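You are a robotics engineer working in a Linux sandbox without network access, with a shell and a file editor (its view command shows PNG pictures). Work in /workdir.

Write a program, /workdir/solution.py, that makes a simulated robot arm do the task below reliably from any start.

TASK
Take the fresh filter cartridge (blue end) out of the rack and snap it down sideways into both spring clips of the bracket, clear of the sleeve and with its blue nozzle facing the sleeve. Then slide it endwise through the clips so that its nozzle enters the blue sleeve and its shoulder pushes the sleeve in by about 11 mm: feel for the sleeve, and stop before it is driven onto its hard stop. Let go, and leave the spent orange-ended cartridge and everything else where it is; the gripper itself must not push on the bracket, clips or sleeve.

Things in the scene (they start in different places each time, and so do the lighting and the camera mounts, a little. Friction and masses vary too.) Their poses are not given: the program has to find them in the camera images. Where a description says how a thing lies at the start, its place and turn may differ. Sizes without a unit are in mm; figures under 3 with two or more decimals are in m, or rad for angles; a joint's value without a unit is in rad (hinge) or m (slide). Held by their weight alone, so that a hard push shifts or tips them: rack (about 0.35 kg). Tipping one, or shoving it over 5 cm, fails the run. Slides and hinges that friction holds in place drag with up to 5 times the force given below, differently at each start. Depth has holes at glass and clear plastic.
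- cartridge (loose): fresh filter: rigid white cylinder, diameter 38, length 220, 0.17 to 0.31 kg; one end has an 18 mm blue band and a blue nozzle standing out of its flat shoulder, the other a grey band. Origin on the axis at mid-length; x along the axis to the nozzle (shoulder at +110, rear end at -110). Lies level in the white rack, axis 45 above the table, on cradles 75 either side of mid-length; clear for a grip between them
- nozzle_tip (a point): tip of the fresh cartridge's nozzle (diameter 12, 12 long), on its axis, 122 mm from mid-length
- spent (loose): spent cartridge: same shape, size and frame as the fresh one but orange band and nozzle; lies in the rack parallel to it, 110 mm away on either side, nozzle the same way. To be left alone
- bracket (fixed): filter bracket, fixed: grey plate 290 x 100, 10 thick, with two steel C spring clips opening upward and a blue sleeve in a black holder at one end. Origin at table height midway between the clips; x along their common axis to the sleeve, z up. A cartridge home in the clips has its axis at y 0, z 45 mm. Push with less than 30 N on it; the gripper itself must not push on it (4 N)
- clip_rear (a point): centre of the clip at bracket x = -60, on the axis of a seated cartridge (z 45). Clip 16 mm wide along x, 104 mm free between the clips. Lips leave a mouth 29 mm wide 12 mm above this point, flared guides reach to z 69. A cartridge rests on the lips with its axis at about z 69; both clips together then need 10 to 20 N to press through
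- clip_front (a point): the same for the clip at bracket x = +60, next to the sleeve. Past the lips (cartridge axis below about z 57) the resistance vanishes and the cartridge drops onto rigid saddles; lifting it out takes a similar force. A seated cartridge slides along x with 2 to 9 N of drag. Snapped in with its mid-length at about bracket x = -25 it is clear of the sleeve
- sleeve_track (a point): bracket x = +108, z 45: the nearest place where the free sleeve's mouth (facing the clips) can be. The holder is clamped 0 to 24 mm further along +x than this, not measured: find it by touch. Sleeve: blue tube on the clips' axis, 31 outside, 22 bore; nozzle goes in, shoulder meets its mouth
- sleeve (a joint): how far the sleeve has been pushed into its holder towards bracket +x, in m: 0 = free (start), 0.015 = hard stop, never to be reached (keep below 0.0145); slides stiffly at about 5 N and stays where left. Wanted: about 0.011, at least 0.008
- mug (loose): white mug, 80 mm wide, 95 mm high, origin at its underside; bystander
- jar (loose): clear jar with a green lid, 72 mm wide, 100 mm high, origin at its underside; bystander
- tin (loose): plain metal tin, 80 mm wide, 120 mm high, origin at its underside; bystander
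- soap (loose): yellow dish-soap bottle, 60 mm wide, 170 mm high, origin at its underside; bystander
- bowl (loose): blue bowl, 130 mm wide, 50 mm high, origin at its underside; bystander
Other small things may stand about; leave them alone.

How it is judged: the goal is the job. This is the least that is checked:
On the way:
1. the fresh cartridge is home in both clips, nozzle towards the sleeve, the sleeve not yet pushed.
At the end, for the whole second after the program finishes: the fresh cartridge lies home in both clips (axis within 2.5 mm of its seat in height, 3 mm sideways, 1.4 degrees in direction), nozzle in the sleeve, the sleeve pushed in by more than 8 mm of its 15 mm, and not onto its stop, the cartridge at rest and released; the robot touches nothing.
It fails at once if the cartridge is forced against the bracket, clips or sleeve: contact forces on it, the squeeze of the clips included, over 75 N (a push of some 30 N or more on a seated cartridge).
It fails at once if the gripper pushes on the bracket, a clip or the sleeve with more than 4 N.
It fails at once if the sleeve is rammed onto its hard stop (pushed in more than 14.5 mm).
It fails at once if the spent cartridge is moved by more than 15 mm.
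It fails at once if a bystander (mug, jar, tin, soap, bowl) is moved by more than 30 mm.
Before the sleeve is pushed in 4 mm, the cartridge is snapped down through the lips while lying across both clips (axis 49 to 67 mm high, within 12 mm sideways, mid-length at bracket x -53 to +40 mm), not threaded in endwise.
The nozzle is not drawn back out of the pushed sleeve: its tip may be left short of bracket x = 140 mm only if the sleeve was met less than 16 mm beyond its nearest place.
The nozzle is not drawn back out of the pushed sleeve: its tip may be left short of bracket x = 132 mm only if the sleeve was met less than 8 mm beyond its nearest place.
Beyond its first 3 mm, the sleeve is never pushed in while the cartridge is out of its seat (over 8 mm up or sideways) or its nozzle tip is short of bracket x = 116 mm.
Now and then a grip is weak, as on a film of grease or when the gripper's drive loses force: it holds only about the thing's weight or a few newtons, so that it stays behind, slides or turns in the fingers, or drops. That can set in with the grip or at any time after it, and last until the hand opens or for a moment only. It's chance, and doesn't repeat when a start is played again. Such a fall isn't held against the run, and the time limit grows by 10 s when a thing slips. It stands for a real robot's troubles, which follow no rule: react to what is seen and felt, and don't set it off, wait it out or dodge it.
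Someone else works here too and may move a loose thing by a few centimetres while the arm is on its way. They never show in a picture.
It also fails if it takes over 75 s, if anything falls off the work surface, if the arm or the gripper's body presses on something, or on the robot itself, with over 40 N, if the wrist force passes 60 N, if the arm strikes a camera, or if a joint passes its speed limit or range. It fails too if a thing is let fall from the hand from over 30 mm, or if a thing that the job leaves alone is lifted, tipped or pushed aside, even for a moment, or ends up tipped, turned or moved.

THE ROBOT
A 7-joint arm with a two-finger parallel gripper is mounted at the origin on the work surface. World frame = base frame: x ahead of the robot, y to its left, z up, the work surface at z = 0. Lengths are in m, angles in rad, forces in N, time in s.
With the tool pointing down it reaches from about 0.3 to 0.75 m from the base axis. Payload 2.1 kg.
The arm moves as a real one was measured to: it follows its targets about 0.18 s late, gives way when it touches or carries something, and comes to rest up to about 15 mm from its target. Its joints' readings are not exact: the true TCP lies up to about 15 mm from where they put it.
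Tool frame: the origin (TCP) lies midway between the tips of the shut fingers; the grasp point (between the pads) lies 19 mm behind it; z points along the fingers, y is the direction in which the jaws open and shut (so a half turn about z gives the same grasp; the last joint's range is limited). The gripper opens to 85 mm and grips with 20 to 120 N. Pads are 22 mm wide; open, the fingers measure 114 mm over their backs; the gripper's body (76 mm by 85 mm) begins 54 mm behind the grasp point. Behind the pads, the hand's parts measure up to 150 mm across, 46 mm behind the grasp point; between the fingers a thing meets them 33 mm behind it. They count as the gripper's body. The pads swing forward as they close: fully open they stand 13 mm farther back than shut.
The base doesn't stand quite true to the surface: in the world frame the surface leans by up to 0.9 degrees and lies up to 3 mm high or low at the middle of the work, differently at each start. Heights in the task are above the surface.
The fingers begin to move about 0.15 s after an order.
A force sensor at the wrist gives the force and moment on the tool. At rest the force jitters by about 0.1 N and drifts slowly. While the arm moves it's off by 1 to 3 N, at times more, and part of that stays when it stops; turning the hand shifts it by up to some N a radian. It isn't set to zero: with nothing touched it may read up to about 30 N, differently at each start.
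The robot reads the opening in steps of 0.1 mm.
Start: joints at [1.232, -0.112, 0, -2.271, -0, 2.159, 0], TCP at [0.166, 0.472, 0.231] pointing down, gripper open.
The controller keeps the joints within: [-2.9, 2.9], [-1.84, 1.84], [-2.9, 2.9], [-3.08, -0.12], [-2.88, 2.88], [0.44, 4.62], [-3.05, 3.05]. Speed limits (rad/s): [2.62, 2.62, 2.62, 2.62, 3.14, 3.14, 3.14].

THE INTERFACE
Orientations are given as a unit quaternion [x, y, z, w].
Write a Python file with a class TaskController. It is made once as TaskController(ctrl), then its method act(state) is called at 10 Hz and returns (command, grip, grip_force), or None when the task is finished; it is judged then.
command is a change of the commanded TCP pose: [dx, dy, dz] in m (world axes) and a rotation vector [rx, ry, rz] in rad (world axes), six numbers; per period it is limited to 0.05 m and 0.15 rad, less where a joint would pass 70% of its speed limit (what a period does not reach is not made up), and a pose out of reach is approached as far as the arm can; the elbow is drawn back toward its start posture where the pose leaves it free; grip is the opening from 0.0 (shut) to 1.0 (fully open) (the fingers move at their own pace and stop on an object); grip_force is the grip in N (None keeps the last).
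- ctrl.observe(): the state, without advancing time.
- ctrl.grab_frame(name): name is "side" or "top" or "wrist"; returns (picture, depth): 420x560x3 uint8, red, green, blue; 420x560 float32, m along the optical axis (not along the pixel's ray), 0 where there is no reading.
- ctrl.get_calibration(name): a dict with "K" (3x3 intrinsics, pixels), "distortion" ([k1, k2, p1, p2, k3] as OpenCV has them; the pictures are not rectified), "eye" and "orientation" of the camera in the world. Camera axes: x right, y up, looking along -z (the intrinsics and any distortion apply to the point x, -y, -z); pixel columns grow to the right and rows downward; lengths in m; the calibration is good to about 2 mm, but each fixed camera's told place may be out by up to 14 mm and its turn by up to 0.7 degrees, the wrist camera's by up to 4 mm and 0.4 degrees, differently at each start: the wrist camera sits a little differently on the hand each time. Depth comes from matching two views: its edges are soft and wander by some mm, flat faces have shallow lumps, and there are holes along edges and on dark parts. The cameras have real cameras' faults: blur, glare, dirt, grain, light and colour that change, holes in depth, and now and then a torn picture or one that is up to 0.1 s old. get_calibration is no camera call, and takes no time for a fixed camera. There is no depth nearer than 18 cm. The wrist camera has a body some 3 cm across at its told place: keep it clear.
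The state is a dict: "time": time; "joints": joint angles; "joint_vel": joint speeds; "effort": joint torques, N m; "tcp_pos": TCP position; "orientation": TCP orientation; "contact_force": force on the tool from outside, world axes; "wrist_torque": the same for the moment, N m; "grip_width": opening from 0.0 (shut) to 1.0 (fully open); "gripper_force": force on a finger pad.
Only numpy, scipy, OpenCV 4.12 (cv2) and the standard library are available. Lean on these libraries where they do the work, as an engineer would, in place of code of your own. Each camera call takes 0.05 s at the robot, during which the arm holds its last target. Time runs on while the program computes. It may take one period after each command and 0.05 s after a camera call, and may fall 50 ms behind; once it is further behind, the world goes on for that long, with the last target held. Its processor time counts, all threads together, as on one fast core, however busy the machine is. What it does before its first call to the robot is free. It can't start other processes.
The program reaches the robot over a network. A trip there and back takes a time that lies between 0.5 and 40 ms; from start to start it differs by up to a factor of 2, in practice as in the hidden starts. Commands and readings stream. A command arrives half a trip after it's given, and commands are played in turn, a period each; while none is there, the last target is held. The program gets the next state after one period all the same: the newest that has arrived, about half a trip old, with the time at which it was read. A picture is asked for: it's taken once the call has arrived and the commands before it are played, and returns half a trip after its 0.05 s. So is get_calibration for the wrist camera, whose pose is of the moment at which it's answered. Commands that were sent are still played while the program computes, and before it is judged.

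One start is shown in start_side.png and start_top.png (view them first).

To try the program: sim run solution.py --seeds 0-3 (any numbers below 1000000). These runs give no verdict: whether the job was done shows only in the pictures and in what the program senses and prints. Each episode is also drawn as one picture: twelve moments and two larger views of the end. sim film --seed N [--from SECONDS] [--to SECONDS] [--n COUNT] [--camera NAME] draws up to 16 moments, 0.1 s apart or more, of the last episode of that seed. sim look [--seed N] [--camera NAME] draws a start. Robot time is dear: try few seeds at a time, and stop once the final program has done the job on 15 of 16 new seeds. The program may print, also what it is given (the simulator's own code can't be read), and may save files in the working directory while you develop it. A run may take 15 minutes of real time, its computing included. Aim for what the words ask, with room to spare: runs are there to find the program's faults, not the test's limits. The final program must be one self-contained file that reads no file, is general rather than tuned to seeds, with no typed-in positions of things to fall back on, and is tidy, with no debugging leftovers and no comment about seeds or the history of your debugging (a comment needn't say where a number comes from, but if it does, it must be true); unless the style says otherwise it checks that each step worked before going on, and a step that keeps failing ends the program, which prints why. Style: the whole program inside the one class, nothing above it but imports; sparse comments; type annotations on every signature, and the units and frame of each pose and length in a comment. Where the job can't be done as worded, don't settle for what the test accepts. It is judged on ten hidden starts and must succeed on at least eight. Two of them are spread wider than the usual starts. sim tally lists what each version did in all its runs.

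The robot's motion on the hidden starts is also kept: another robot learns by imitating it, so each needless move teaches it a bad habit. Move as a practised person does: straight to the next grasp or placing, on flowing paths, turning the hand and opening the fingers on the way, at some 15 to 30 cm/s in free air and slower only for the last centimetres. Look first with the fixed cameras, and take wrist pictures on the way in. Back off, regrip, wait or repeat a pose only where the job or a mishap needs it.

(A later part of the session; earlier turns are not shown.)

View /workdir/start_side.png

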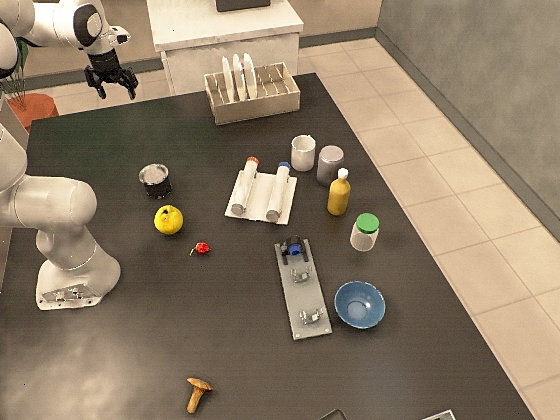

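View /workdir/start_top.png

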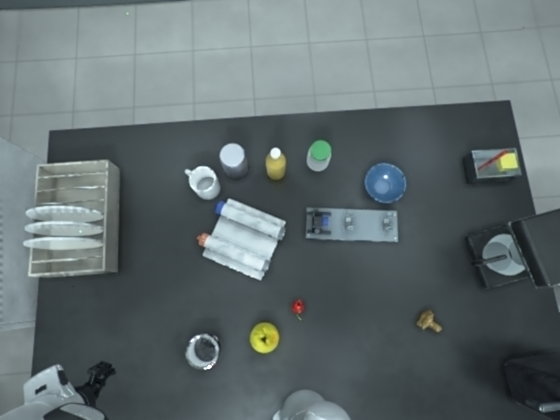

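View /workdir/m.png

```text
seed 0: ran (29.57 s, 0.78 s of it while the program computed)
  peaks (forces smoothed over 0.04 s; joint_speed as a share of its limit): {'wrist_N': 32.61, 'joint_speed': 0.28}
  printed:
    [-8.13874704e-05  2.05155558e-04 -7.36400339e-04  3.25328457e-03
      3.50496264e-04 -7.85620244e-03]
    11.0167 [ 0.5091  0.2736  0.0099 -0.009  -0.0069  1.2417] False
    11.4083 [ 0.5094  0.2735  0.0103 -0.0095 -0.0075  1.2403] False
    14.2833 [ 0.5087  0.2738  0.0093 -0.0084 -0.0076  1.2407] False
    [ 0.5111  0.2729  0.0105 -0.0105 -0.0065  1.2395]
seed 0 drawn, picture: /workdir/pics/film_18_0.png
 0.78 approa [ 586.2  345.6  202.3]   0.1 155.6 cmd [  -5.6   -3.3   -7.0] F [   0.0    0.0    0.0] M [   0.0    0.0    0.0] 85.0 0
 0.88 approa [ 586.2  345.6  202.3]   0.1 155.6 cmd [ -16.9   -9.9  -16.7] F [  -0.1   -0.1    0.1] M [  -0.1    0.3   -0.2] 85.0 0
 0.98 approa [ 585.9  345.1  202.2]   0.1 155.5 cmd [ -33.9  -19.5  -21.8] F [   0.3    0.2    0.1] M [  -0.0   -0.3   -0.2] 84.5 0
 1.08 approa [ 582.5  342.2  199.5]  -0.1 154.4 cmd [ -54.5  -30.3  -22.2] F [   1.2    0.8    0.9] M [   0.4   -0.5   -0.2] 71.7 0
 1.18 approa [ 574.4  335.3  192.1]  -0.5 151.8 cmd [ -71.7  -36.9  -16.5] F [   0.8    0.6    0.4] M [   0.4   -0.9   -0.2] 68.0 0
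 1.28 approa [ 560.7  323.7  182.6]  -0.9 147.6 cmd [ -84.1  -38.1   -5.8] F [   1.4    1.4   -0.2] M [   0.5   -1.0   -0.2] 68.0 0
 1.38 approa [ 540.9  308.6  175.1]  -1.2 142.0 cmd [ -89.9  -34.8    4.6] F [   2.1   -0.6   -0.7] M [  -0.1   -0.9   -0.2] 68.0 0
 1.48 approa [ 516.6  292.4  171.8]  -1.3 135.8 cmd [ -90.1  -29.6   10.4] F [   0.8   -0.6   -0.4] M [  -0.0   -0.3   -0.2] 68.0 0
 1.58 approa [ 490.0  277.1  172.8]  -1.2 129.4 cmd [ -85.5  -24.7   10.6] F [   0.8   -0.8   -0.3] M [  -0.2    0.1   -0.1] 68.0 0
 1.68 approa [ 463.5  263.9  176.5]  -0.7 123.1 cmd [ -81.7  -23.0    6.8] F [  -0.2   -0.3   -0.3] M [   0.3    0.4    0.1] 68.0 0
 1.78 approa [ 438.4  252.8  180.7]  -0.1 117.0 cmd [ -78.6  -24.2    1.7] F [   0.3    0.7    0.0] M [   0.7    0.5    0.2] 68.0 0
 1.88 approa [ 414.8  243.0  183.4]   0.4 110.9 cmd [ -76.8  -27.8   -2.4] F [  -0.4   -0.5   -0.0] M [   1.3    0.6    0.3] 68.0 0
 1.98 approa [ 391.7  233.3  184.2]   0.6 104.9 cmd [ -75.3  -32.2   -4.4] F [  -0.5   -0.1    0.1] M [   1.6    0.6    0.3] 68.0 0
 2.08 approa [ 368.8  222.5  183.5]   0.7  98.8 cmd [ -73.2  -35.5   -4.2] F [  -0.2    0.1   -0.0] M [   1.8    0.5    0.6] 68.0 0
 2.18 approa [ 346.1  210.5  182.0]   0.5  92.8 cmd [ -72.6  -38.3   -2.9] F [   0.1    0.6   -0.2] M [   2.0    0.5    0.6] 68.0 0
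 2.28 approa [ 323.7  198.0  181.2]   0.4  86.8 cmd [ -71.9  -40.4   -2.2] F [   0.8   -1.4    0.3] M [   1.7    0.1    1.0] 68.0 0
 2.38 approa [ 301.1  186.6  180.8]   0.3  80.9 cmd [ -70.7  -44.5   -2.0] F [  -0.4   -0.1   -0.8] M [   1.9    0.2    1.0] 68.0 0
 2.48 approa [ 278.1  176.3  180.3]   0.2  75.0 cmd [ -68.1  -50.1   -1.5] F [  -0.6    0.1   -0.6] M [   2.1    0.3    1.1] 68.0 0
 2.58 approa [ 255.8  165.4  180.2]   0.2  69.0 cmd [ -66.8  -55.7   -1.5] F [  -0.4   -0.0   -0.1] M [   2.4    0.4    1.2] 68.0 0
 2.68 approa [ 234.5  152.7  180.9]   0.2  63.1 cmd [ -68.1  -59.8   -2.5] F [  -0.8    0.2   -0.8] M [   2.8    0.4    1.4] 68.0 0
 2.78 approa [ 213.7  138.4  181.6]   0.3  57.4 cmd [ -69.8  -61.3   -3.9] F [  -0.5   -1.0   -1.3] M [   2.9    0.0    1.5] 68.0 0
 2.88 approa [ 192.5  122.7  182.1]   0.4  51.5 cmd [ -71.1  -60.5   -5.0] F [  -1.1   -0.2    0.2] M [   2.8   -0.5    1.6] 68.0 0
 2.98 approa [ 170.1  106.1  182.1]   0.7  45.7 cmd [ -70.1  -57.2   -5.4] F [  -1.2   -0.0    0.4] M [   2.8   -0.7    1.8] 68.0 0
 3.08 approa [ 146.5   89.7  181.3]   1.1  39.8 cmd [ -67.9  -53.8   -4.8] F [   0.4   -0.9    0.5] M [   2.6   -0.9    2.0] 68.0 0
 3.18 approa [ 123.5   74.1  180.2]   1.2  33.8 cmd [ -67.4  -51.5   -3.4] F [  -1.2   -0.1   -0.4] M [   2.8   -1.0    2.0] 68.0 0
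 3.28 approa [ 101.7   59.6  178.9]   1.1  27.9 cmd [ -66.6  -49.0   -1.6] F [  -0.9   -0.6   -0.4] M [   2.6   -1.3    2.3] 68.0 0
 3.38 approa [  80.2   46.2  178.1]   0.8  21.8 cmd [ -62.1  -45.3   -0.1] F [  -0.7   -0.1   -0.6] M [   2.5   -1.4    2.3] 68.0 0
 3.58 approa [  50.0   17.1  175.2]  -0.3   8.3 cmd [ -33.8  -27.8   -7.3] F [  -1.4   -0.3   -0.4] M [   2.4   -1.2    2.6] 68.0 0
 3.67 approa [  32.5    8.5  175.1]  -0.4   4.3 cmd [ -27.4  -18.8  -18.8] F [  -2.5    0.1    0.0] M [   2.0   -0.1    2.5] 68.0 0
 3.77 approa [  23.1    2.7  173.6]  -0.4   1.7 cmd [ -22.1  -12.1  -29.1] F [  -1.6   -0.0    0.6] M [   2.4   -1.4    2.3] 68.0 0
 3.97 approa [   9.0   -3.4  162.8]  -0.3  -1.0 cmd [  -9.2   -7.7  -30.6] F [  -1.1   -0.0    0.0] M [   2.2   -1.5    2.5] 68.0 0
 4.07 approa [   2.5   -2.8  152.7]  -0.1  -1.6 cmd [  -3.2   -6.6  -32.5] F [  -1.6    0.1    0.1] M [   2.0   -1.1    2.4] 68.0 0
 4.17 approa [  -0.6   -3.7  144.8]   0.0  -1.9 cmd [   0.6   -4.7  -36.4] F [  -1.5    0.5   -0.1] M [   2.1   -1.8    2.5] 68.0 0
 4.37 approa [  -3.5   -8.8  128.0]   0.4  -2.3 cmd [   2.7    4.5  -33.4] F [  -0.9    0.4    0.1] M [   2.1   -1.8    2.4] 68.0 0
 4.47 approa [  -3.1   -9.0  117.4]   0.4  -2.2 cmd [   3.4    7.1  -26.1] F [  -0.6    0.0   -0.9] M [   2.0   -1.8    2.5] 68.0 0
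 4.57 approa [  -2.7   -8.4  109.2]   0.4  -1.9 cmd [   3.4    8.2  -28.0] F [  -0.9   -0.6    0.1] M [   2.1   -2.0    2.5] 68.0 0
 4.77 approa [  -2.7   -4.3   92.9]   0.1  -1.0 cmd [   2.8    5.3  -24.5] F [  -1.4    0.5    0.1] M [   2.5   -1.7    2.5] 68.0 0
 4.87 approa [  -2.5   -2.0   86.4]  -0.1  -0.7 cmd [   3.6    3.3  -29.3] F [  -1.3    0.3   -0.5] M [   2.5   -1.7    2.5] 68.0 0
 4.97 approa [  -2.2   -0.9   81.6]  -0.1  -0.5 cmd [   3.6    2.0  -36.9] F [  -1.1    0.1    0.6] M [   2.6   -1.7    2.5] 68.0 0
 5.16 approa [  -1.4    0.6   66.0]  -0.4  -0.1 cmd [   2.0    0.5  -35.0] F [  -1.3    1.1   -0.2] M [   2.6   -1.6    2.4] 68.0 0
 5.26 approa [  -0.6    1.3   55.0]  -0.3  -0.0 cmd [   1.5   -0.7  -35.8] F [  -1.4    0.1   -0.4] M [   2.5   -1.5    2.4] 68.0 0
 5.36 approa [  -0.2    1.5   46.1]  -0.3   0.0 cmd [   1.1   -1.3  -38.7] F [  -0.8    0.1    0.6] M [   2.5   -1.7    2.4] 68.0 0
 5.46 approa [  -0.1    1.0   37.0]  -0.2   0.1 cmd [   1.0   -0.9  -38.8] F [  -1.1    0.5    0.3] M [   2.5   -1.8    2.6] 68.0 0
 5.56 approa [   0.1    0.7   26.3]  -0.1   0.1 cmd [   0.8   -0.7  -32.4] F [  -0.9    0.1    0.7] M [   2.6   -1.6    2.4] 68.0 0
 5.66 approa [   0.4    0.7   14.7]  -0.1   0.1 cmd [   0.3   -0.9  -21.3] F [  -1.0   -0.3    0.1] M [   2.2   -1.8    2.4] 68.0 0
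 5.76 approa [   0.5    1.3    4.0]  -0.0   0.1 cmd [  -0.0   -2.0   -9.9] F [  -1.0    0.1   -0.5] M [   2.4   -1.9    2.5] 68.0 0
 5.86 approa [   0.7    2.0   -3.4]  -0.0   0.1 cmd [  -0.3   -3.3   -0.5] F [  -1.0   -0.1   -0.6] M [   2.3   -1.8    2.3] 68.0 0
 5.96 approa [   0.7    2.2   -6.3]  -0.1   0.1 cmd [  -0.6   -4.1    4.4] F [  -1.1    0.0   -0.6] M [   2.3   -1.6    2.5] 68.0 0
 6.06 approa [   0.7    1.9   -6.5]  -0.2   0.0 cmd [  -0.7   -4.2    6.0] F [  -0.9    0.2   -0.3] M [   2.7   -1.6    2.4] 68.0 0
 6.16 approa [   0.7    1.7   -6.5]  -0.3  -0.0 cmd [  -0.9   -4.4    7.5] F [  -0.8    0.0   -0.2] M [   2.5   -1.6    2.5] 68.0 0
 6.26 approa [   0.8    1.5   -6.2]  -0.4  -0.0 cmd [  -1.2   -4.5    8.9] F [  -1.0    0.2   -0.4] M [   2.5   -1.5    2.5] 68.0 0
 6.36 approa [   1.1    0.9   -5.4]  -0.4  -0.1 cmd [  -1.9   -4.0    9.2] F [  -1.0   -0.0   -0.3] M [   2.6   -1.6    2.5] 68.0 0
 6.46 approa [   1.2   -0.1   -3.9]  -0.5  -0.1 cmd [  -2.4   -2.8    8.4] F [  -1.0    0.2   -0.2] M [   2.8   -1.7    2.6] 68.0 0
 6.56 approa [   1.3   -1.1   -2.4]  -0.5  -0.1 cmd [  -2.8   -1.3    7.1] F [  -1.2    0.6   -0.3] M [   2.8   -1.6    2.6] 68.0 0
 6.66 close  [   1.4   -1.8   -1.1]  -0.5  -0.0 cmd [  -3.2   -0.1    5.8] F [   0.0    0.0    0.0] M [   0.0    0.0    0.0] 68.0 0
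 6.76 close  [   1.1   -2.1   -0.2]  -0.4   0.1 cmd [  -3.1    0.8    5.0] F [  -0.0    0.5   -0.1] M [   0.0   -0.0   -0.0] 68.0 0
 6.86 close  [   0.6   -2.1    0.0]  -0.3   0.3 cmd [  -2.6    1.3    4.6] F [  -0.1    0.4   -0.2] M [   0.1   -0.2   -0.0] 67.5 0
 6.96 close  [  -0.0   -1.8   -0.0]  -0.2   0.6 cmd [  -1.9    1.4    4.7] F [  -0.2    0.5   -0.1] M [   0.1   -0.0    0.0] 53.7 0
 7.06 close  [  -0.3   -1.1   -0.2]  -0.1   0.8 cmd [  -1.5    0.8    5.1] F [  -0.5    4.7    4.7] M [  14.7    1.0   -0.3] 38.8 4
 7.16 close  [  -0.3   -0.6    1.0]  -0.2   0.8 cmd [  -1.5    0.3    3.2] F [   0.1   -0.0   -1.0] M [  -0.1    0.2   -0.1] 35.5 100
 7.26 close  [  -0.2   -0.1    0.8]  -0.2   0.8 cmd [  -1.6   -0.2    3.3] F [  -0.2   -1.0   -1.0] M [  -2.9    0.2   -0.1] 35.5 100
 7.36 close  [  -0.1   -0.1    0.8]  -0.1   0.7 cmd [  -1.6   -0.1    3.2] F [  -0.5   -1.1   -1.2] M [  -2.9    0.6    0.1] 35.5 100
 7.55 carry  [-327.4 -167.5   49.4]   1.3  27.8 cmd [  -1.5   -0.7   10.0] F [   0.0    0.0    0.0] M [   0.0    0.0    0.0] 35.5 100
 7.65 carry  [-327.3 -167.4   49.3]   1.3  27.7 cmd [  -1.5   -0.5   23.8] F [  -0.0   -0.1   -0.1] M [  -0.1   -0.1   -0.1] 35.5 100
 7.75 carry  [-327.3 -167.4   49.5]   1.3  27.6 cmd [  -1.3   -0.2   44.6] F [   0.0    0.6   -1.1] M [   0.8    0.2    0.1] 35.5 100
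 7.85 carry  [-327.4 -166.9   51.4]   1.2  27.5 cmd [   4.9    2.6   64.3] F [  -0.4    1.1   -1.9] M [   2.6    0.5   -0.7] 35.5 100
 7.95 carry  [-327.5 -166.9   59.3]   1.2  27.4 cmd [  16.7    9.1   77.3] F [  -0.6    1.9   -2.3] M [   2.6    0.6   -0.6] 35.5 100
 8.05 carry  [-326.1 -167.7   75.3]   1.1  27.2 cmd [  33.1   20.5   77.7] F [  -0.7    1.3   -2.8] M [   2.0    1.0   -0.6] 35.5 100
 8.25 carry  [-311.4 -163.8  121.3]   0.8  25.7 cmd [  43.5   33.2   39.9] F [  -2.4    0.4   -0.7] M [   1.8    2.3   -0.6] 35.5 100
 8.35 carry  [-297.8 -158.8  141.9]   0.7  24.9 cmd [  51.5   42.9   17.2] F [  -0.7    1.9    0.9] M [   2.9   -0.0   -0.6] 35.5 100
 8.45 carry  [-285.2 -153.2  153.7]   0.6  24.0 cmd [  61.9   52.6    1.4] F [  -2.0    1.0    0.5] M [   1.6    2.1   -0.6] 35.5 100
 8.65 carry  [-245.7 -128.5  156.0]   0.5  20.5 cmd [  45.9   43.1   -3.2] F [  -2.8    0.3   -1.2] M [   1.4    1.3   -0.5] 35.5 100
 8.75 carry  [-224.4 -112.9  151.7]   0.6  19.3 cmd [  44.5   38.6    0.9] F [   2.0    1.9   -1.1] M [   3.3   -2.0   -0.8] 35.5 100
 8.85 carry  [-210.8 -101.8  148.3]   0.7  18.0 cmd [  52.2   38.2    4.8] F [  -0.9    1.7   -1.6] M [   1.7    0.7   -0.6] 35.5 100
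 9.04 carry  [-180.8  -82.2  145.5]   0.9  14.1 cmd [  46.3   30.5    8.3] F [  -1.7    1.3   -0.8] M [   1.3    0.9   -0.7] 35.5 100
 9.14 carry  [-162.2  -71.8  145.7]   0.9  12.6 cmd [  49.8   31.1    8.1] F [   1.0    1.7   -0.7] M [   2.5   -1.8   -0.7] 35.5 100
 9.24 carry  [-148.6  -64.0  146.5]   0.9  11.3 cmd [  59.2   35.0    7.0] F [  -1.1    1.2   -1.2] M [   1.5    0.6   -0.7] 35.5 100
 9.43 carry  [-116.1  -45.1  147.3]   0.7   7.8 cmd [  51.0   27.5    5.6] F [  -0.8    1.0   -0.3] M [   1.4    0.5   -0.4] 35.5 100
 9.53 carry  [ -97.3  -32.0  147.3]   0.6   6.4 cmd [  50.3   21.7    5.2] F [   1.0    2.1   -1.3] M [   3.2   -1.8   -0.6] 35.5 100
 9.63 carry  [ -84.2  -22.0  147.3]   0.6   5.2 cmd [  52.2   16.7    4.7] F [  -1.2    0.7   -0.9] M [   2.0    0.6   -0.4] 35.5 100
 9.82 carry  [ -57.5   -5.2  149.9]   0.3   2.2 cmd [  36.9    1.6    0.3] F [  -0.7    1.4   -1.0] M [   2.5    0.5   -0.5] 35.5 100
 9.93 carry  [ -43.5    1.1  151.0]   0.0   1.2 cmd [  25.6   -6.1   -9.5] F [   0.7    2.3   -0.9] M [   3.1   -1.2   -0.7] 35.5 100
10.03 carry  [ -35.0    4.0  150.8]  -0.1   0.5 cmd [  17.9  -10.3  -21.2] F [  -0.0    2.5   -1.7] M [   3.0    0.1   -0.5] 35.5 100
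10.22 carry  [ -25.9    4.1  142.8]  -0.0  -0.5 cmd [   9.4  -11.3  -24.8] F [  -0.4    2.2   -0.0] M [   2.3   -0.1   -0.7] 35.5 100
10.32 carry  [ -24.6    3.3  134.1]   0.2  -0.6 cmd [   8.2  -11.2  -31.8] F [  -0.4    1.4   -1.1] M [   2.0   -0.1   -0.6] 35.5 100
10.43 carry  [ -24.0    2.3  126.1]   0.3  -0.7 cmd [   7.5  -10.5  -36.1] F [  -0.4    1.3   -0.6] M [   1.8    0.0   -0.6] 35.5 100
10.62 carry  [ -22.7   -0.9  105.8]   0.2  -0.6 cmd [   5.7   -6.6  -26.2] F [  -0.9    1.0   -0.3] M [   1.8    0.1   -0.6] 35.5 100
10.72 carry  [ -22.2   -1.6   94.0]   0.1  -0.5 cmd [   4.8   -5.2  -16.3] F [  -0.7    1.2   -1.5] M [   1.5   -0.0   -0.7] 35.5 100
10.82 carry  [ -22.0   -1.7   85.3]   0.2  -0.5 cmd [   4.2   -4.6   -7.2] F [  -1.4    1.5   -1.0] M [   2.0    0.2   -0.6] 35.5 100
11.02 carry  [ -21.2   -3.5   73.2]  -0.0  -1.2 cmd [   2.0   -3.5    3.2] F [  -1.4    2.4    0.7] M [   4.6   -0.2    0.2] 35.5 100
11.12 carry  [ -20.2   -3.2   73.1]  -0.1  -1.1 cmd [  -0.1   -2.7   10.7] F [  -1.5    2.7    0.3] M [   4.0   -0.0   -0.0] 35.5 100
11.22 carry  [ -19.7   -3.1   73.1]  -0.1  -1.0 cmd [  -1.6   -2.4   24.5] F [  -1.1    2.7   -0.2] M [   3.7    0.2   -0.3] 35.5 100
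11.41 carry  [ -18.7   -4.2   75.4]  -0.0  -0.4 cmd [  -4.3    0.5   35.5] F [  -1.1    1.4   -2.5] M [   2.5    0.3   -0.7] 35.5 100
11.57 carry  [ -15.8   -7.2   85.5]  -0.5  -0.2 cmd [ -10.1    6.0   36.6] F [  -0.5    1.7   -0.9] M [   2.5    0.2   -0.5] 35.5 100
11.67 carry  [ -15.4   -8.0   91.3]  -0.6  -0.2 cmd [ -12.6    8.8   35.7] F [  -0.9    1.4   -1.5] M [   2.5    0.3   -0.5] 35.5 100
11.86 carry  [ -17.7   -6.9  108.2]  -0.3  -0.1 cmd [ -11.8    9.7   19.1] F [  -0.9    1.8   -0.8] M [   2.7    0.2   -0.4] 35.5 100
11.96 carry  [ -19.5   -5.7  117.1]  -0.1  -0.1 cmd [ -10.9    9.8    5.8] F [  -0.6    1.0   -0.7] M [   2.9    0.2   -0.4] 35.5 100
12.06 carry  [ -21.0   -4.4  121.9]  -0.0  -0.1 cmd [  -9.7    9.1   -3.6] F [  -0.2    1.5   -0.6] M [   2.7    0.1   -0.5] 35.5 100
12.26 carry  [ -25.5   -0.0  119.3]   0.4  -0.1 cmd [  -4.0    4.1  -12.3] F [   0.1    1.9   -1.0] M [   2.7   -0.3   -0.5] 35.5 100
12.36 carry  [ -28.2    2.3  116.4]   0.7  -0.1 cmd [   0.6    0.4   -3.5] F [  -0.4    1.6   -1.2] M [   2.7    0.1   -0.4] 35.5 100
12.46 carry  [ -29.7    3.6  114.3]   0.8  -0.1 cmd [   3.9   -2.2    0.4] F [  -0.6    1.9   -0.3] M [   2.5   -0.1   -0.3] 35.5 100
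12.66 carry  [ -29.6    3.5  110.7]   0.7  -0.1 cmd [   6.0   -3.5    4.5] F [  -0.5    1.3   -1.0] M [   2.5   -0.2   -0.5] 35.5 100
12.76 carry  [ -29.0    3.0  111.0]   0.6  -0.1 cmd [   6.9   -4.0    4.3] F [  -0.4    1.6   -0.4] M [   2.6   -0.4   -0.5] 35.5 100
12.86 carry  [ -28.6    2.7  111.1]   0.5  -0.1 cmd [   7.7   -4.4    4.2] F [  -0.6    1.5   -1.0] M [   2.5   -0.1   -0.5] 35.5 100
13.05 carry  [ -27.9    2.0  111.5]   0.4  -0.1 cmd [   8.4   -4.6    3.7] F [  -0.8    1.3   -0.8] M [   2.6   -0.1   -0.4] 35.5 100
13.15 carry  [ -27.7    1.8  111.5]   0.3  -0.1 cmd [   9.4   -5.0    3.1] F [  -0.7    1.2   -0.8] M [   2.7   -0.0   -0.4] 35.5 100
13.25 carry  [ -27.6    1.7  111.6]   0.3  -0.1 cmd [  10.3   -5.5    2.7] F [  -0.8    1.5   -0.8] M [   2.6    0.1   -0.6] 35.5 100
13.44 carry  [ -27.0    1.4  112.1]   0.2  -0.1 cmd [  11.0   -5.8    1.6] F [  -0.6    2.2   -0.9] M [   2.8    0.2   -0.5] 35.5 100
13.59 carry  [ -26.2    1.0  112.6]   0.1  -0.2 cmd [  10.8   -5.8   -6.8] F [  -0.7    1.6   -1.0] M [   2.7    0.0   -0.5] 35.5 100
< truncated lines 120-149 >
...0.5    2.3] F [  -0.1    2.5    6.6] M [   6.5    3.2    1.9] 35.5 101
16.88 ease   [ -16.4    0.3   44.5]  -0.9   0.6 cmd [  -2.2   -0.1    3.2] F [   0.1    2.0    5.9] M [   5.5    2.8    1.9] 35.5 101
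16.98 ease   [ -16.4    0.3   44.5]  -0.9   0.6 cmd [  -2.2    0.0    4.0] F [   0.3    1.7    5.3] M [   4.8    2.4    1.5] 35.5 101
17.08 ease   [ -16.4    0.3   44.5]  -0.9   0.6 cmd [  -2.1    0.3    4.7] F [   0.4    1.6    4.7] M [   4.5    2.0    1.6] 35.5 101
17.28 slide  [ -16.4    0.3   44.5]  -0.8   0.6 cmd [  -0.6    0.4    5.0] F [   0.7    1.2    3.6] M [   3.4    1.5    1.4] 35.5 100
17.38 slide  [ -16.4    0.3   44.6]  -0.8   0.6 cmd [   0.9    0.6    5.3] F [   0.5    1.1    3.6] M [   3.5    1.4    1.4] 35.5 100
17.48 slide  [ -16.4    0.4   44.5]  -0.8   0.6 cmd [   2.4    0.6    5.7] F [   0.2    0.9    3.2] M [   2.7    2.1    1.2] 35.5 100
17.58 slide  [ -16.4    0.4   44.6]  -0.8   0.6 cmd [   3.9    0.6    6.0] F [  -0.0    0.6    3.0] M [   1.7    2.6    1.2] 35.5 100
17.68 slide  [ -16.3    0.4   44.6]  -0.8   0.6 cmd [   5.3    0.6    6.3] F [  -0.3    0.4    2.8] M [   0.9    3.3    1.0] 35.5 100
17.78 slide  [ -16.3    0.4   44.6]  -0.8   0.7 cmd [   6.8    0.6    6.5] F [  -0.5   -0.0    2.7] M [   0.0    4.0    0.9] 35.5 100
17.88 slide  [ -16.3    0.4   44.6]  -0.8   0.7 cmd [   8.3    0.6    6.7] F [  -0.7   -0.2    2.2] M [  -0.8    4.5    0.6] 35.5 100
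17.98 slide  [ -16.3    0.4   44.6]  -0.8   0.7 cmd [   9.8    0.5    6.7] F [  -0.6   -0.9    0.5] M [  -2.3    4.1    0.5] 35.5 100
18.08 slide  [ -16.3    0.5   44.6]  -0.7   0.7 cmd [  11.3    0.3    6.6] F [  -0.5   -1.6   -0.8] M [  -3.9    3.9    0.2] 35.5 100
18.18 slide  [ -16.3    0.5   44.7]  -0.7   0.7 cmd [  12.7    0.1    6.4] F [  -0.6   -2.1   -2.1] M [  -5.4    4.1    0.3] 35.5 100
18.28 slide  [ -16.2    0.4   44.8]  -0.7   0.7 cmd [  14.2   -0.1    6.1] F [  -0.9   -2.3   -2.6] M [  -5.7    4.7    0.1] 35.5 100
18.38 slide  [ -16.2    0.4   44.7]  -0.6   0.7 cmd [  15.7   -0.3    5.9] F [  -1.5   -2.1   -2.0] M [  -5.5    6.3   -0.1] 35.5 100
18.48 slide  [ -16.2    0.5   44.7]  -0.5   0.8 cmd [  17.1   -0.5    5.7] F [  -2.5   -1.9   -1.7] M [  -4.9    7.8   -0.1] 35.5 100
18.58 slide  [ -15.9    0.5   44.8]  -0.4   0.8 cmd [  18.4   -0.7    5.5] F [  -2.5   -1.7   -1.5] M [  -4.3    7.8   -0.3] 35.5 100
18.68 slide  [ -15.0    0.4   44.8]  -0.4   0.8 cmd [  19.0   -0.8    5.3] F [  -2.3   -1.1   -1.5] M [  -3.9    7.7   -0.7] 35.5 100
18.78 slide  [ -13.7    0.5   44.9]  -0.4   0.9 cmd [  19.2   -0.9    5.2] F [  -2.3   -1.2   -1.1] M [  -3.4    7.8   -1.3] 35.5 100
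18.88 slide  [ -12.4    0.5   44.9]  -0.4   1.0 cmd [  19.4   -1.1    5.0] F [  -2.6   -1.5   -1.1] M [  -3.0    8.0   -2.0] 35.5 100
18.98 slide  [ -11.2    0.5   44.9]  -0.4   1.1 cmd [  19.7   -1.2    4.9] F [  -2.9   -1.3   -1.3] M [  -2.8    8.1   -2.4] 35.5 100
19.08 slide  [  -9.9    0.4   44.9]  -0.4   1.1 cmd [  19.9   -1.3    4.8] F [  -2.9   -1.0   -1.0] M [  -2.6    8.3   -2.5] 35.5 100
19.18 slide  [  -8.6    0.4   44.9]  -0.4   1.2 cmd [  20.1   -1.3    4.7] F [  -2.9   -0.4   -0.7] M [  -2.1    8.6   -2.7] 35.5 100
19.28 slide  [  -7.3    0.4   45.0]  -0.4   1.2 cmd [  20.3   -1.3    4.5] F [  -2.9   -0.5   -0.9] M [  -2.0    8.7   -3.0] 35.5 100
19.38 slide  [  -5.9    0.3   45.0]  -0.4   1.2 cmd [  20.4   -1.3    4.4] F [  -3.1   -0.4   -0.9] M [  -1.8    8.7   -3.0] 35.5 100
19.48 slide  [  -4.5    0.3   45.0]  -0.4   1.2 cmd [  20.5   -1.3    4.3] F [  -2.9   -0.6   -0.6] M [  -1.9    8.8   -3.1] 35.5 100
19.58 slide  [  -3.0    0.3   45.0]  -0.4   1.2 cmd [  20.5   -1.4    4.3] F [  -2.5   -1.0   -0.4] M [  -1.9    8.5   -2.9] 35.5 100
19.68 slide  [  -1.5    0.3   45.0]  -0.4   1.2 cmd [  20.5   -1.5    4.3] F [  -2.8   -0.5   -0.2] M [  -1.9    8.8   -3.0] 35.5 100
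19.78 slide  [   0.0    0.3   45.1]  -0.4   1.2 cmd [  20.4   -1.5    4.2] F [  -2.9   -0.7   -0.2] M [  -1.6    8.7   -2.9] 35.5 100
19.88 slide  [   1.6    0.3   45.1]  -0.4   1.2 cmd [  20.4   -1.6    4.2] F [  -3.1   -0.3   -0.4] M [  -1.4    8.7   -3.0] 35.5 100
19.98 slide  [   3.0    0.2   45.1]  -0.4   1.2 cmd [  20.5   -1.6    4.2] F [  -3.2   -0.5   -0.1] M [  -1.5    9.0   -3.1] 35.5 100
20.08 slide  [   3.9    0.2   45.1]  -0.3   1.2 cmd [  21.0   -1.6    4.1] F [  -3.3   -0.1   -0.5] M [  -0.9    9.8   -2.4] 35.5 100
20.18 slide  [   4.0    0.2   45.1]  -0.2   1.2 cmd [  22.5   -1.5    4.1] F [  -4.5   -0.2    0.5] M [  -1.2   13.1   -2.5] 35.5 100
20.28 slide  [   4.0    0.1   45.1]  -0.1   1.2 cmd [  23.9   -1.5    4.2] F [  -5.6    0.0    0.6] M [  -1.1   14.6   -2.4] 35.5 100
20.38 slide  [   4.0    0.1   45.0]   0.0   1.2 cmd [  25.4   -1.5    4.3] F [  -6.2   -0.2    0.7] M [  -1.0   16.1   -2.2] 35.5 100
20.48 slide  [   4.1    0.1   45.1]   0.1   1.2 cmd [  26.9   -1.5    4.3] F [  -6.8   -0.3    0.7] M [  -1.1   17.5   -2.0] 35.5 100
20.58 slide  [   4.1    0.1   45.1]   0.2   1.2 cmd [  28.4   -1.5    4.4] F [  -7.4   -0.3    1.0] M [  -0.9   19.0   -1.7] 35.5 100
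20.68 slide  [   4.2    0.1   45.1]   0.3   1.2 cmd [  29.8   -1.6    4.6] F [  -8.3   -0.4    1.1] M [  -0.8   20.3   -1.6] 35.5 100
20.78 slide  [   4.1    0.1   45.0]   0.5   1.2 cmd [  31.3   -1.6    4.7] F [  -8.9    0.0    1.3] M [  -0.7   21.9   -1.5] 35.5 100
20.88 slide  [   4.2    0.0   45.1]   0.6   1.1 cmd [  32.8   -1.5    4.8] F [  -9.7    0.1    1.5] M [  -0.5   23.3   -1.4] 35.5 100
20.98 slide  [   4.2   -0.0   45.1]   0.7   1.1 cmd [  34.3   -1.4    5.0] F [ -10.5    0.2    1.7] M [  -0.3   25.0   -1.1] 35.5 100
21.08 slide  [   4.3   -0.1   45.1]   0.8   1.1 cmd [  35.7   -1.4    5.1] F [ -11.1    0.2    1.8] M [  -0.2   26.1   -1.0] 35.5 100
21.18 slide  [   4.3   -0.1   45.1]   0.9   1.1 cmd [  37.2   -1.3    5.3] F [ -11.6    0.4    1.9] M [  -0.3   27.8   -1.0] 35.5 100
21.28 slide  [   4.4   -0.1   45.1]   1.0   1.1 cmd [  38.6   -1.3    5.5] F [ -12.0    0.4    2.0] M [  -0.2   29.0   -0.8] 35.5 100
21.38 slide  [   4.4   -0.1   45.1]   1.1   1.1 cmd [  40.1   -1.2    5.8] F [ -12.7    0.5    2.1] M [   0.2   30.0   -0.6] 35.5 100
21.48 slide  [   4.9   -0.1   45.1]   1.2   1.1 cmd [  41.0   -1.1    5.9] F [ -12.6    0.5    1.7] M [   0.2   29.8   -0.5] 35.5 100
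21.58 slide  [   6.0   -0.2   45.1]   1.2   1.1 cmd [  41.4   -1.1    6.0] F [ -12.6    0.2    1.2] M [  -0.5   29.6   -0.6] 35.5 100
21.68 slide  [   7.5   -0.2   45.1]   1.2   1.1 cmd [  41.5   -1.1    6.2] F [ -12.5    0.0    1.1] M [  -0.6   29.6   -0.5] 35.5 100
21.78 slide  [   9.0   -0.2   45.1]   1.2   1.1 cmd [  41.4   -1.0    6.3] F [ -12.2   -0.1    1.4] M [  -0.6   29.3   -0.6] 35.5 100
21.88 slide  [  10.7   -0.2   45.2]   1.2   1.1 cmd [  41.3   -1.0    6.4] F [ -12.8   -0.0    1.7] M [  -0.7   29.4   -0.6] 35.5 100
21.98 slide  [  12.1   -0.2   45.1]   1.2   1.1 cmd [  41.3   -1.0    6.6] F [ -12.7    0.4    1.3] M [  -0.6   29.3   -0.8] 35.5 100
22.08 slide  [  13.7   -0.2   45.1]   1.2   1.1 cmd [  41.3   -1.0    6.7] F [ -12.6   -0.0    1.3] M [  -0.8   29.2   -0.8] 35.5 100
22.18 slide  [  15.3   -0.3   45.2]   1.2   1.1 cmd [  41.2   -0.9    6.7] F [ -12.6   -0.1    0.7] M [  -0.9   29.0   -0.8] 35.5 100
22.28 slide  [  16.8   -0.3   45.2]   1.2   1.1 cmd [  41.2   -0.9    6.8] F [ -12.4    0.2    0.9] M [  -0.6   29.0   -0.7] 35.5 100
22.38 slide  [  18.3   -0.3   45.2]   1.2   1.1 cmd [  41.1   -0.9    6.9] F [ -12.2    0.0    0.9] M [  -0.9   28.6   -0.6] 35.5 100
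22.48 slide  [  19.4   -0.3   45.2]   1.3   1.0 cmd [  41.5   -0.8    7.0] F [ -13.2    0.2    0.9] M [  -0.4   29.8   -0.1] 35.5 101
22.58 slide  [  19.5   -0.4   45.2]   1.4   1.0 cmd [  43.0   -0.8    7.1] F [ -14.2    0.2    1.3] M [  -0.9   33.0   -0.5] 35.5 100
22.68 slide  [  19.5   -0.4   45.2]   1.5   1.0 cmd [  44.5   -0.7    7.3] F [ -15.0    0.2    1.4] M [  -0.6   34.5    0.1] 35.5 100
22.78 slide  [  19.6   -0.5   45.2]   1.6   1.0 cmd [  45.9   -0.7    7.4] F [ -15.7    0.0    1.3] M [  -0.9   35.7    0.1] 35.5 100
22.88 slide  [  19.6   -0.4   45.2]   1.7   1.0 cmd [  47.4   -0.7    7.6] F [ -16.0    0.2    1.4] M [  -1.0   37.2    0.2] 35.5 100
22.98 slide  [  19.6   -0.5   45.2]   1.8   1.0 cmd [  48.9   -0.6    7.7] F [ -17.1    0.4    1.9] M [  -0.7   38.9    0.6] 35.5 100
23.08 slide  [  19.6   -0.5   45.2]   2.0   1.0 cmd [  50.4   -0.5    7.9] F [ -17.9    0.5    2.1] M [  -0.4   40.3    0.9] 35.5 100
23.18 slide  [  19.7   -0.5   45.2]   2.1   1.0 cmd [  51.8   -0.4    8.1] F [ -18.5    0.8    2.0] M [   0.1   41.5    0.9] 35.5 100
23.28 slide  [  19.7   -0.6   45.2]   2.2   1.0 cmd [  53.3   -0.3    8.3] F [ -19.3    0.8    2.1] M [  -0.2   43.2    1.4] 35.5 100
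23.38 slide  [  19.7   -0.6   45.2]   2.3   1.0 cmd [  54.8   -0.2    8.5] F [ -19.8    0.7    2.1] M [   0.2   44.2    1.6] 35.5 100
23.48 slide  [  19.8   -0.6   45.3]   2.4   1.0 cmd [  56.2   -0.1    8.7] F [ -20.4    0.7    2.3] M [  -0.0   45.9    1.8] 35.5 100
23.58 slide  [  19.8   -0.6   45.2]   2.6   1.0 cmd [  57.7   -0.0    9.0] F [ -21.2    0.5    2.3] M [  -0.1   47.5    2.0] 35.5 100
23.68 slide  [  19.9   -0.6   45.3]   2.7   1.0 cmd [  59.1    0.0    9.2] F [ -22.1    1.0    2.6] M [  -0.2   49.0    2.1] 35.5 100
23.78 slide  [  19.9   -0.6   45.2]   2.8   1.0 cmd [  60.6    0.1    9.5] F [ -22.7    0.7    2.6] M [   0.1   50.3    2.3] 35.5 100
23.88 slide  [  19.9   -0.7   45.3]   2.9   1.0 cmd [  62.1    0.2    9.6] F [ -23.3    0.8    2.3] M [   0.2   51.6    2.8] 35.5 100
23.98 slide  [  19.9   -0.6   45.3]   3.0   1.0 cmd [  63.6    0.3    9.9] F [ -24.0    0.8    2.2] M [  -0.1   52.9    2.8] 35.5 100
24.08 slide  [  20.0   -0.6   45.3]   3.2   1.0 cmd [  65.0    0.3   10.1] F [ -24.8    0.7    2.2] M [   0.0   54.4    3.0] 35.5 100
24.18 slide  [  20.0   -0.6   45.3]   3.3   1.0 cmd [  66.5    0.4   10.3] F [ -25.4    0.6    2.3] M [  -0.1   55.8    3.1] 35.5 100
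24.28 slide  [  20.0   -0.7   45.4]   3.4   1.0 cmd [  67.9    0.5   10.5] F [ -25.9    0.6    2.5] M [   0.1   57.2    3.5] 35.5 100
24.38 slide  [  20.1   -0.7   45.4]   3.5   1.0 cmd [  69.4    0.6   10.7] F [ -27.0    0.8    2.7] M [   0.2   58.7    3.7] 35.5 100
24.48 slide  [  20.1   -0.7   45.4]   3.7   1.0 cmd [  70.9    0.7   11.0] F [ -27.5    1.0    2.6] M [   0.8   59.9    3.9] 35.5 100
24.58 slide  [  20.1   -0.7   45.4]   3.8   1.0 cmd [  72.3    0.8   11.3] F [ -28.0    0.9    2.9] M [   0.4   61.3    4.2] 35.5 100
24.68 stop   [  20.2   -0.7   45.4]   3.9   1.0 cmd [  72.3    0.8   11.3] F [ -28.5    1.4    3.0] M [   0.8   62.6    4.6] 35.5 100
24.78 stop   [  20.2   -0.7   45.5]   4.0   1.0 cmd [  72.3    0.8   11.2] F [ -29.3    1.7    2.9] M [   0.6   64.2    4.9] 35.5 100
24.88 stop   [  20.2   -0.7   45.4]   4.1   1.0 cmd [  72.3    0.8   11.3] F [ -29.4    1.5    3.2] M [   0.9   64.3    4.9] 35.5 100
24.98 stop   [  20.2   -0.7   45.4]   4.2   1.0 cmd [  72.3    0.8   11.2] F [ -29.5    1.5    3.1] M [   1.2   64.3    4.8] 35.5 100
25.08 stop   [  20.2   -0.7   45.4]   4.2   1.0 cmd [  72.3    0.8   11.2] F [ -29.5    1.6    2.9] M [   1.2   64.1    5.0] 35.5 100
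25.18 stop   [  20.2   -0.7   45.4]   4.2   1.0 cmd [  72.3    0.8   11.2] F [ -29.6    1.5    3.0] M [   1.2   64.1    4.7] 35.5 100
25.38 stop   [  20.2   -0.7   45.5]   4.2   1.0 cmd [  67.8    1.0   11.7] F [ -29.5    1.4    3.1] M [   1.3   64.0    4.8] 35.5 100
25.48 stop   [  20.2   -0.7   45.4]   4.2   1.0 cmd [  63.5    1.3   12.1] F [ -29.4    1.4    2.9] M [   1.4   64.1    4.8] 35.5 100
25.57 stop   [  20.1   -0.8   45.4]   4.2   1.0 cmd [  59.2    1.6   12.6] F [ -28.9    2.1    3.0] M [   2.8   62.4    4.8] 35.5 100
25.68 stop   [  20.1   -0.8   45.5]   4.2   1.0 cmd [  54.9    2.0   13.0] F [ -28.2    2.6    3.0] M [   4.3   60.7    4.5] 35.5 100
25.77 stop   [  20.1   -0.8   45.5]   4.2   0.9 cmd [  50.8    2.6   13.5] F [ -27.5    3.2    3.1] M [   5.8   58.9    4.5] 35.5 100
25.88 stop   [  20.0   -0.8   45.4]   4.2   0.9 cmd [  47.1    3.0   14.2] F [ -26.2    3.2    4.2] M [   5.8   55.9    4.2] 35.5 100
25.98 open   [  19.9   -0.8   45.3]   4.3   0.9 cmd [  47.1    3.0   14.2] F [ -24.6    2.8    4.1] M [   4.7   51.4    3.9] 35.5 100
26.07 open   [  19.8   -0.8   45.4]   4.2   0.9 cmd [  47.2    3.0   14.2] F [ -22.8    2.1    3.3] M [   3.8   47.0    3.6] 35.5 100
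26.18 open   [  19.8   -0.7   45.3]   4.1   0.9 cmd [  47.2    2.9   14.3] F [ -19.0    1.6   -0.2] M [   1.4   41.4   -0.7] 36.0 65
26.27 open   [  34.6   -2.9   49.4]   2.1   1.3 cmd [  32.5    5.1   10.1] F [  -0.1   -0.2    2.6] M [  -1.3   -1.2    0.0] 49.8 0
26.38 open   [  37.2    1.1   49.1]   2.1   1.4 cmd [  29.9    1.1   10.5] F [ -10.4    0.8    1.7] M [   1.9   25.2   -2.2] 59.4 5
26.48 open   [  37.4    1.3   49.1]   2.1   1.1 cmd [  29.6    0.9   10.5] F [ -11.3    0.6    1.7] M [   1.6   26.5   -2.0] 59.4 6
26.57 up     [  37.4    1.4   49.1]   2.1   1.0 cmd [  29.7    0.8   17.5] F [ -11.2    1.0    1.6] M [   2.0   26.7   -2.2] 59.4 6
26.68 up     [  37.4    1.3   49.1]   2.1   1.0 cmd [  29.8    0.7   31.5] F [ -11.0    1.0    1.2] M [   1.8   26.0   -2.2] 59.4 5
26.77 up     [  37.5    1.3   49.4]   2.1   1.0 cmd [  29.8    0.7   52.2] F [ -11.1    1.1   -0.2] M [   2.6   25.7   -2.3] 59.4 5
26.88 up     [  37.8    1.0   50.8]   2.1   1.0 cmd [  29.5    0.9   74.3] F [ -10.9    1.3   -3.0] M [   3.1   25.7   -2.2] 59.4 5
26.98 up     [  38.4    0.4   57.3]   2.0   1.0 cmd [  28.8    1.5   93.7] F [ -10.1    0.8   -3.1] M [   1.2   24.0   -2.0] 59.4 5
27.07 up     [  46.9   -2.5   76.1]   0.9   1.1 cmd [  16.1    5.9   95.6] F [  -1.0    2.0   -0.2] M [   8.1    1.9    0.3] 59.6 2
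27.18 up     [  59.2   -2.6  105.6]  -0.1   1.7 cmd [  -4.5    6.7   78.9] F [   0.3    0.4    2.2] M [   0.1   -0.8    0.0] 59.4 0
27.27 up     [  64.9   -2.6  138.0]  -0.5   1.9 cmd [ -18.0    7.3   50.8] F [   1.0   -0.4    2.3] M [   0.2   -0.8    0.1] 59.4 0
27.38 up     [  62.7   -1.3  165.2]  -0.3   1.9 cmd [ -20.8    6.1   23.6] F [   1.2   -0.4    3.2] M [  -0.1   -0.4    0.1] 59.4 0
27.48 up     [  56.5    1.2  183.0]   0.3   1.7 cmd [ -17.5    2.9    1.2] F [   0.8    0.8    4.2] M [   0.2   -0.3    0.1] 59.4 0
27.57 up     [  49.7    2.2  191.1]   1.0   1.4 cmd [ -12.3    1.1  -11.0] F [   0.4    0.6    3.8] M [   0.1   -0.2    0.1] 59.4 0
27.68 up     [  44.6    1.6  191.5]   1.5   1.1 cmd [  -7.9    1.6  -14.1] F [   0.2    0.2    2.4] M [  -0.3   -0.5    0.0] 59.4 0
27.77 up     [  41.2    0.6  188.8]   1.9   0.8 cmd [  -4.5    2.9  -12.7] F [   0.0    0.2    2.8] M [  -0.4   -0.4   -0.1] 59.4 0
27.88 up     [  39.0    0.1  185.0]   2.2   0.6 cmd [  -2.2    3.4   -9.8] F [  -0.1    0.0    2.7] M [  -0.7   -0.8   -0.0] 59.4 0
27.98 up     [  37.8    0.5  181.4]   2.5   0.6 cmd [  -0.7    2.9   -6.1] F [  -0.2    0.2    2.3] M [  -0.7   -0.7    0.0] 59.4 0
28.17 up     [  37.0    1.1  178.2]   2.7   0.6 cmd [   0.1    2.2   -2.9] F [   0.5   -0.1    2.5] M [  -0.7   -1.2    0.1] 59.4 0
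```

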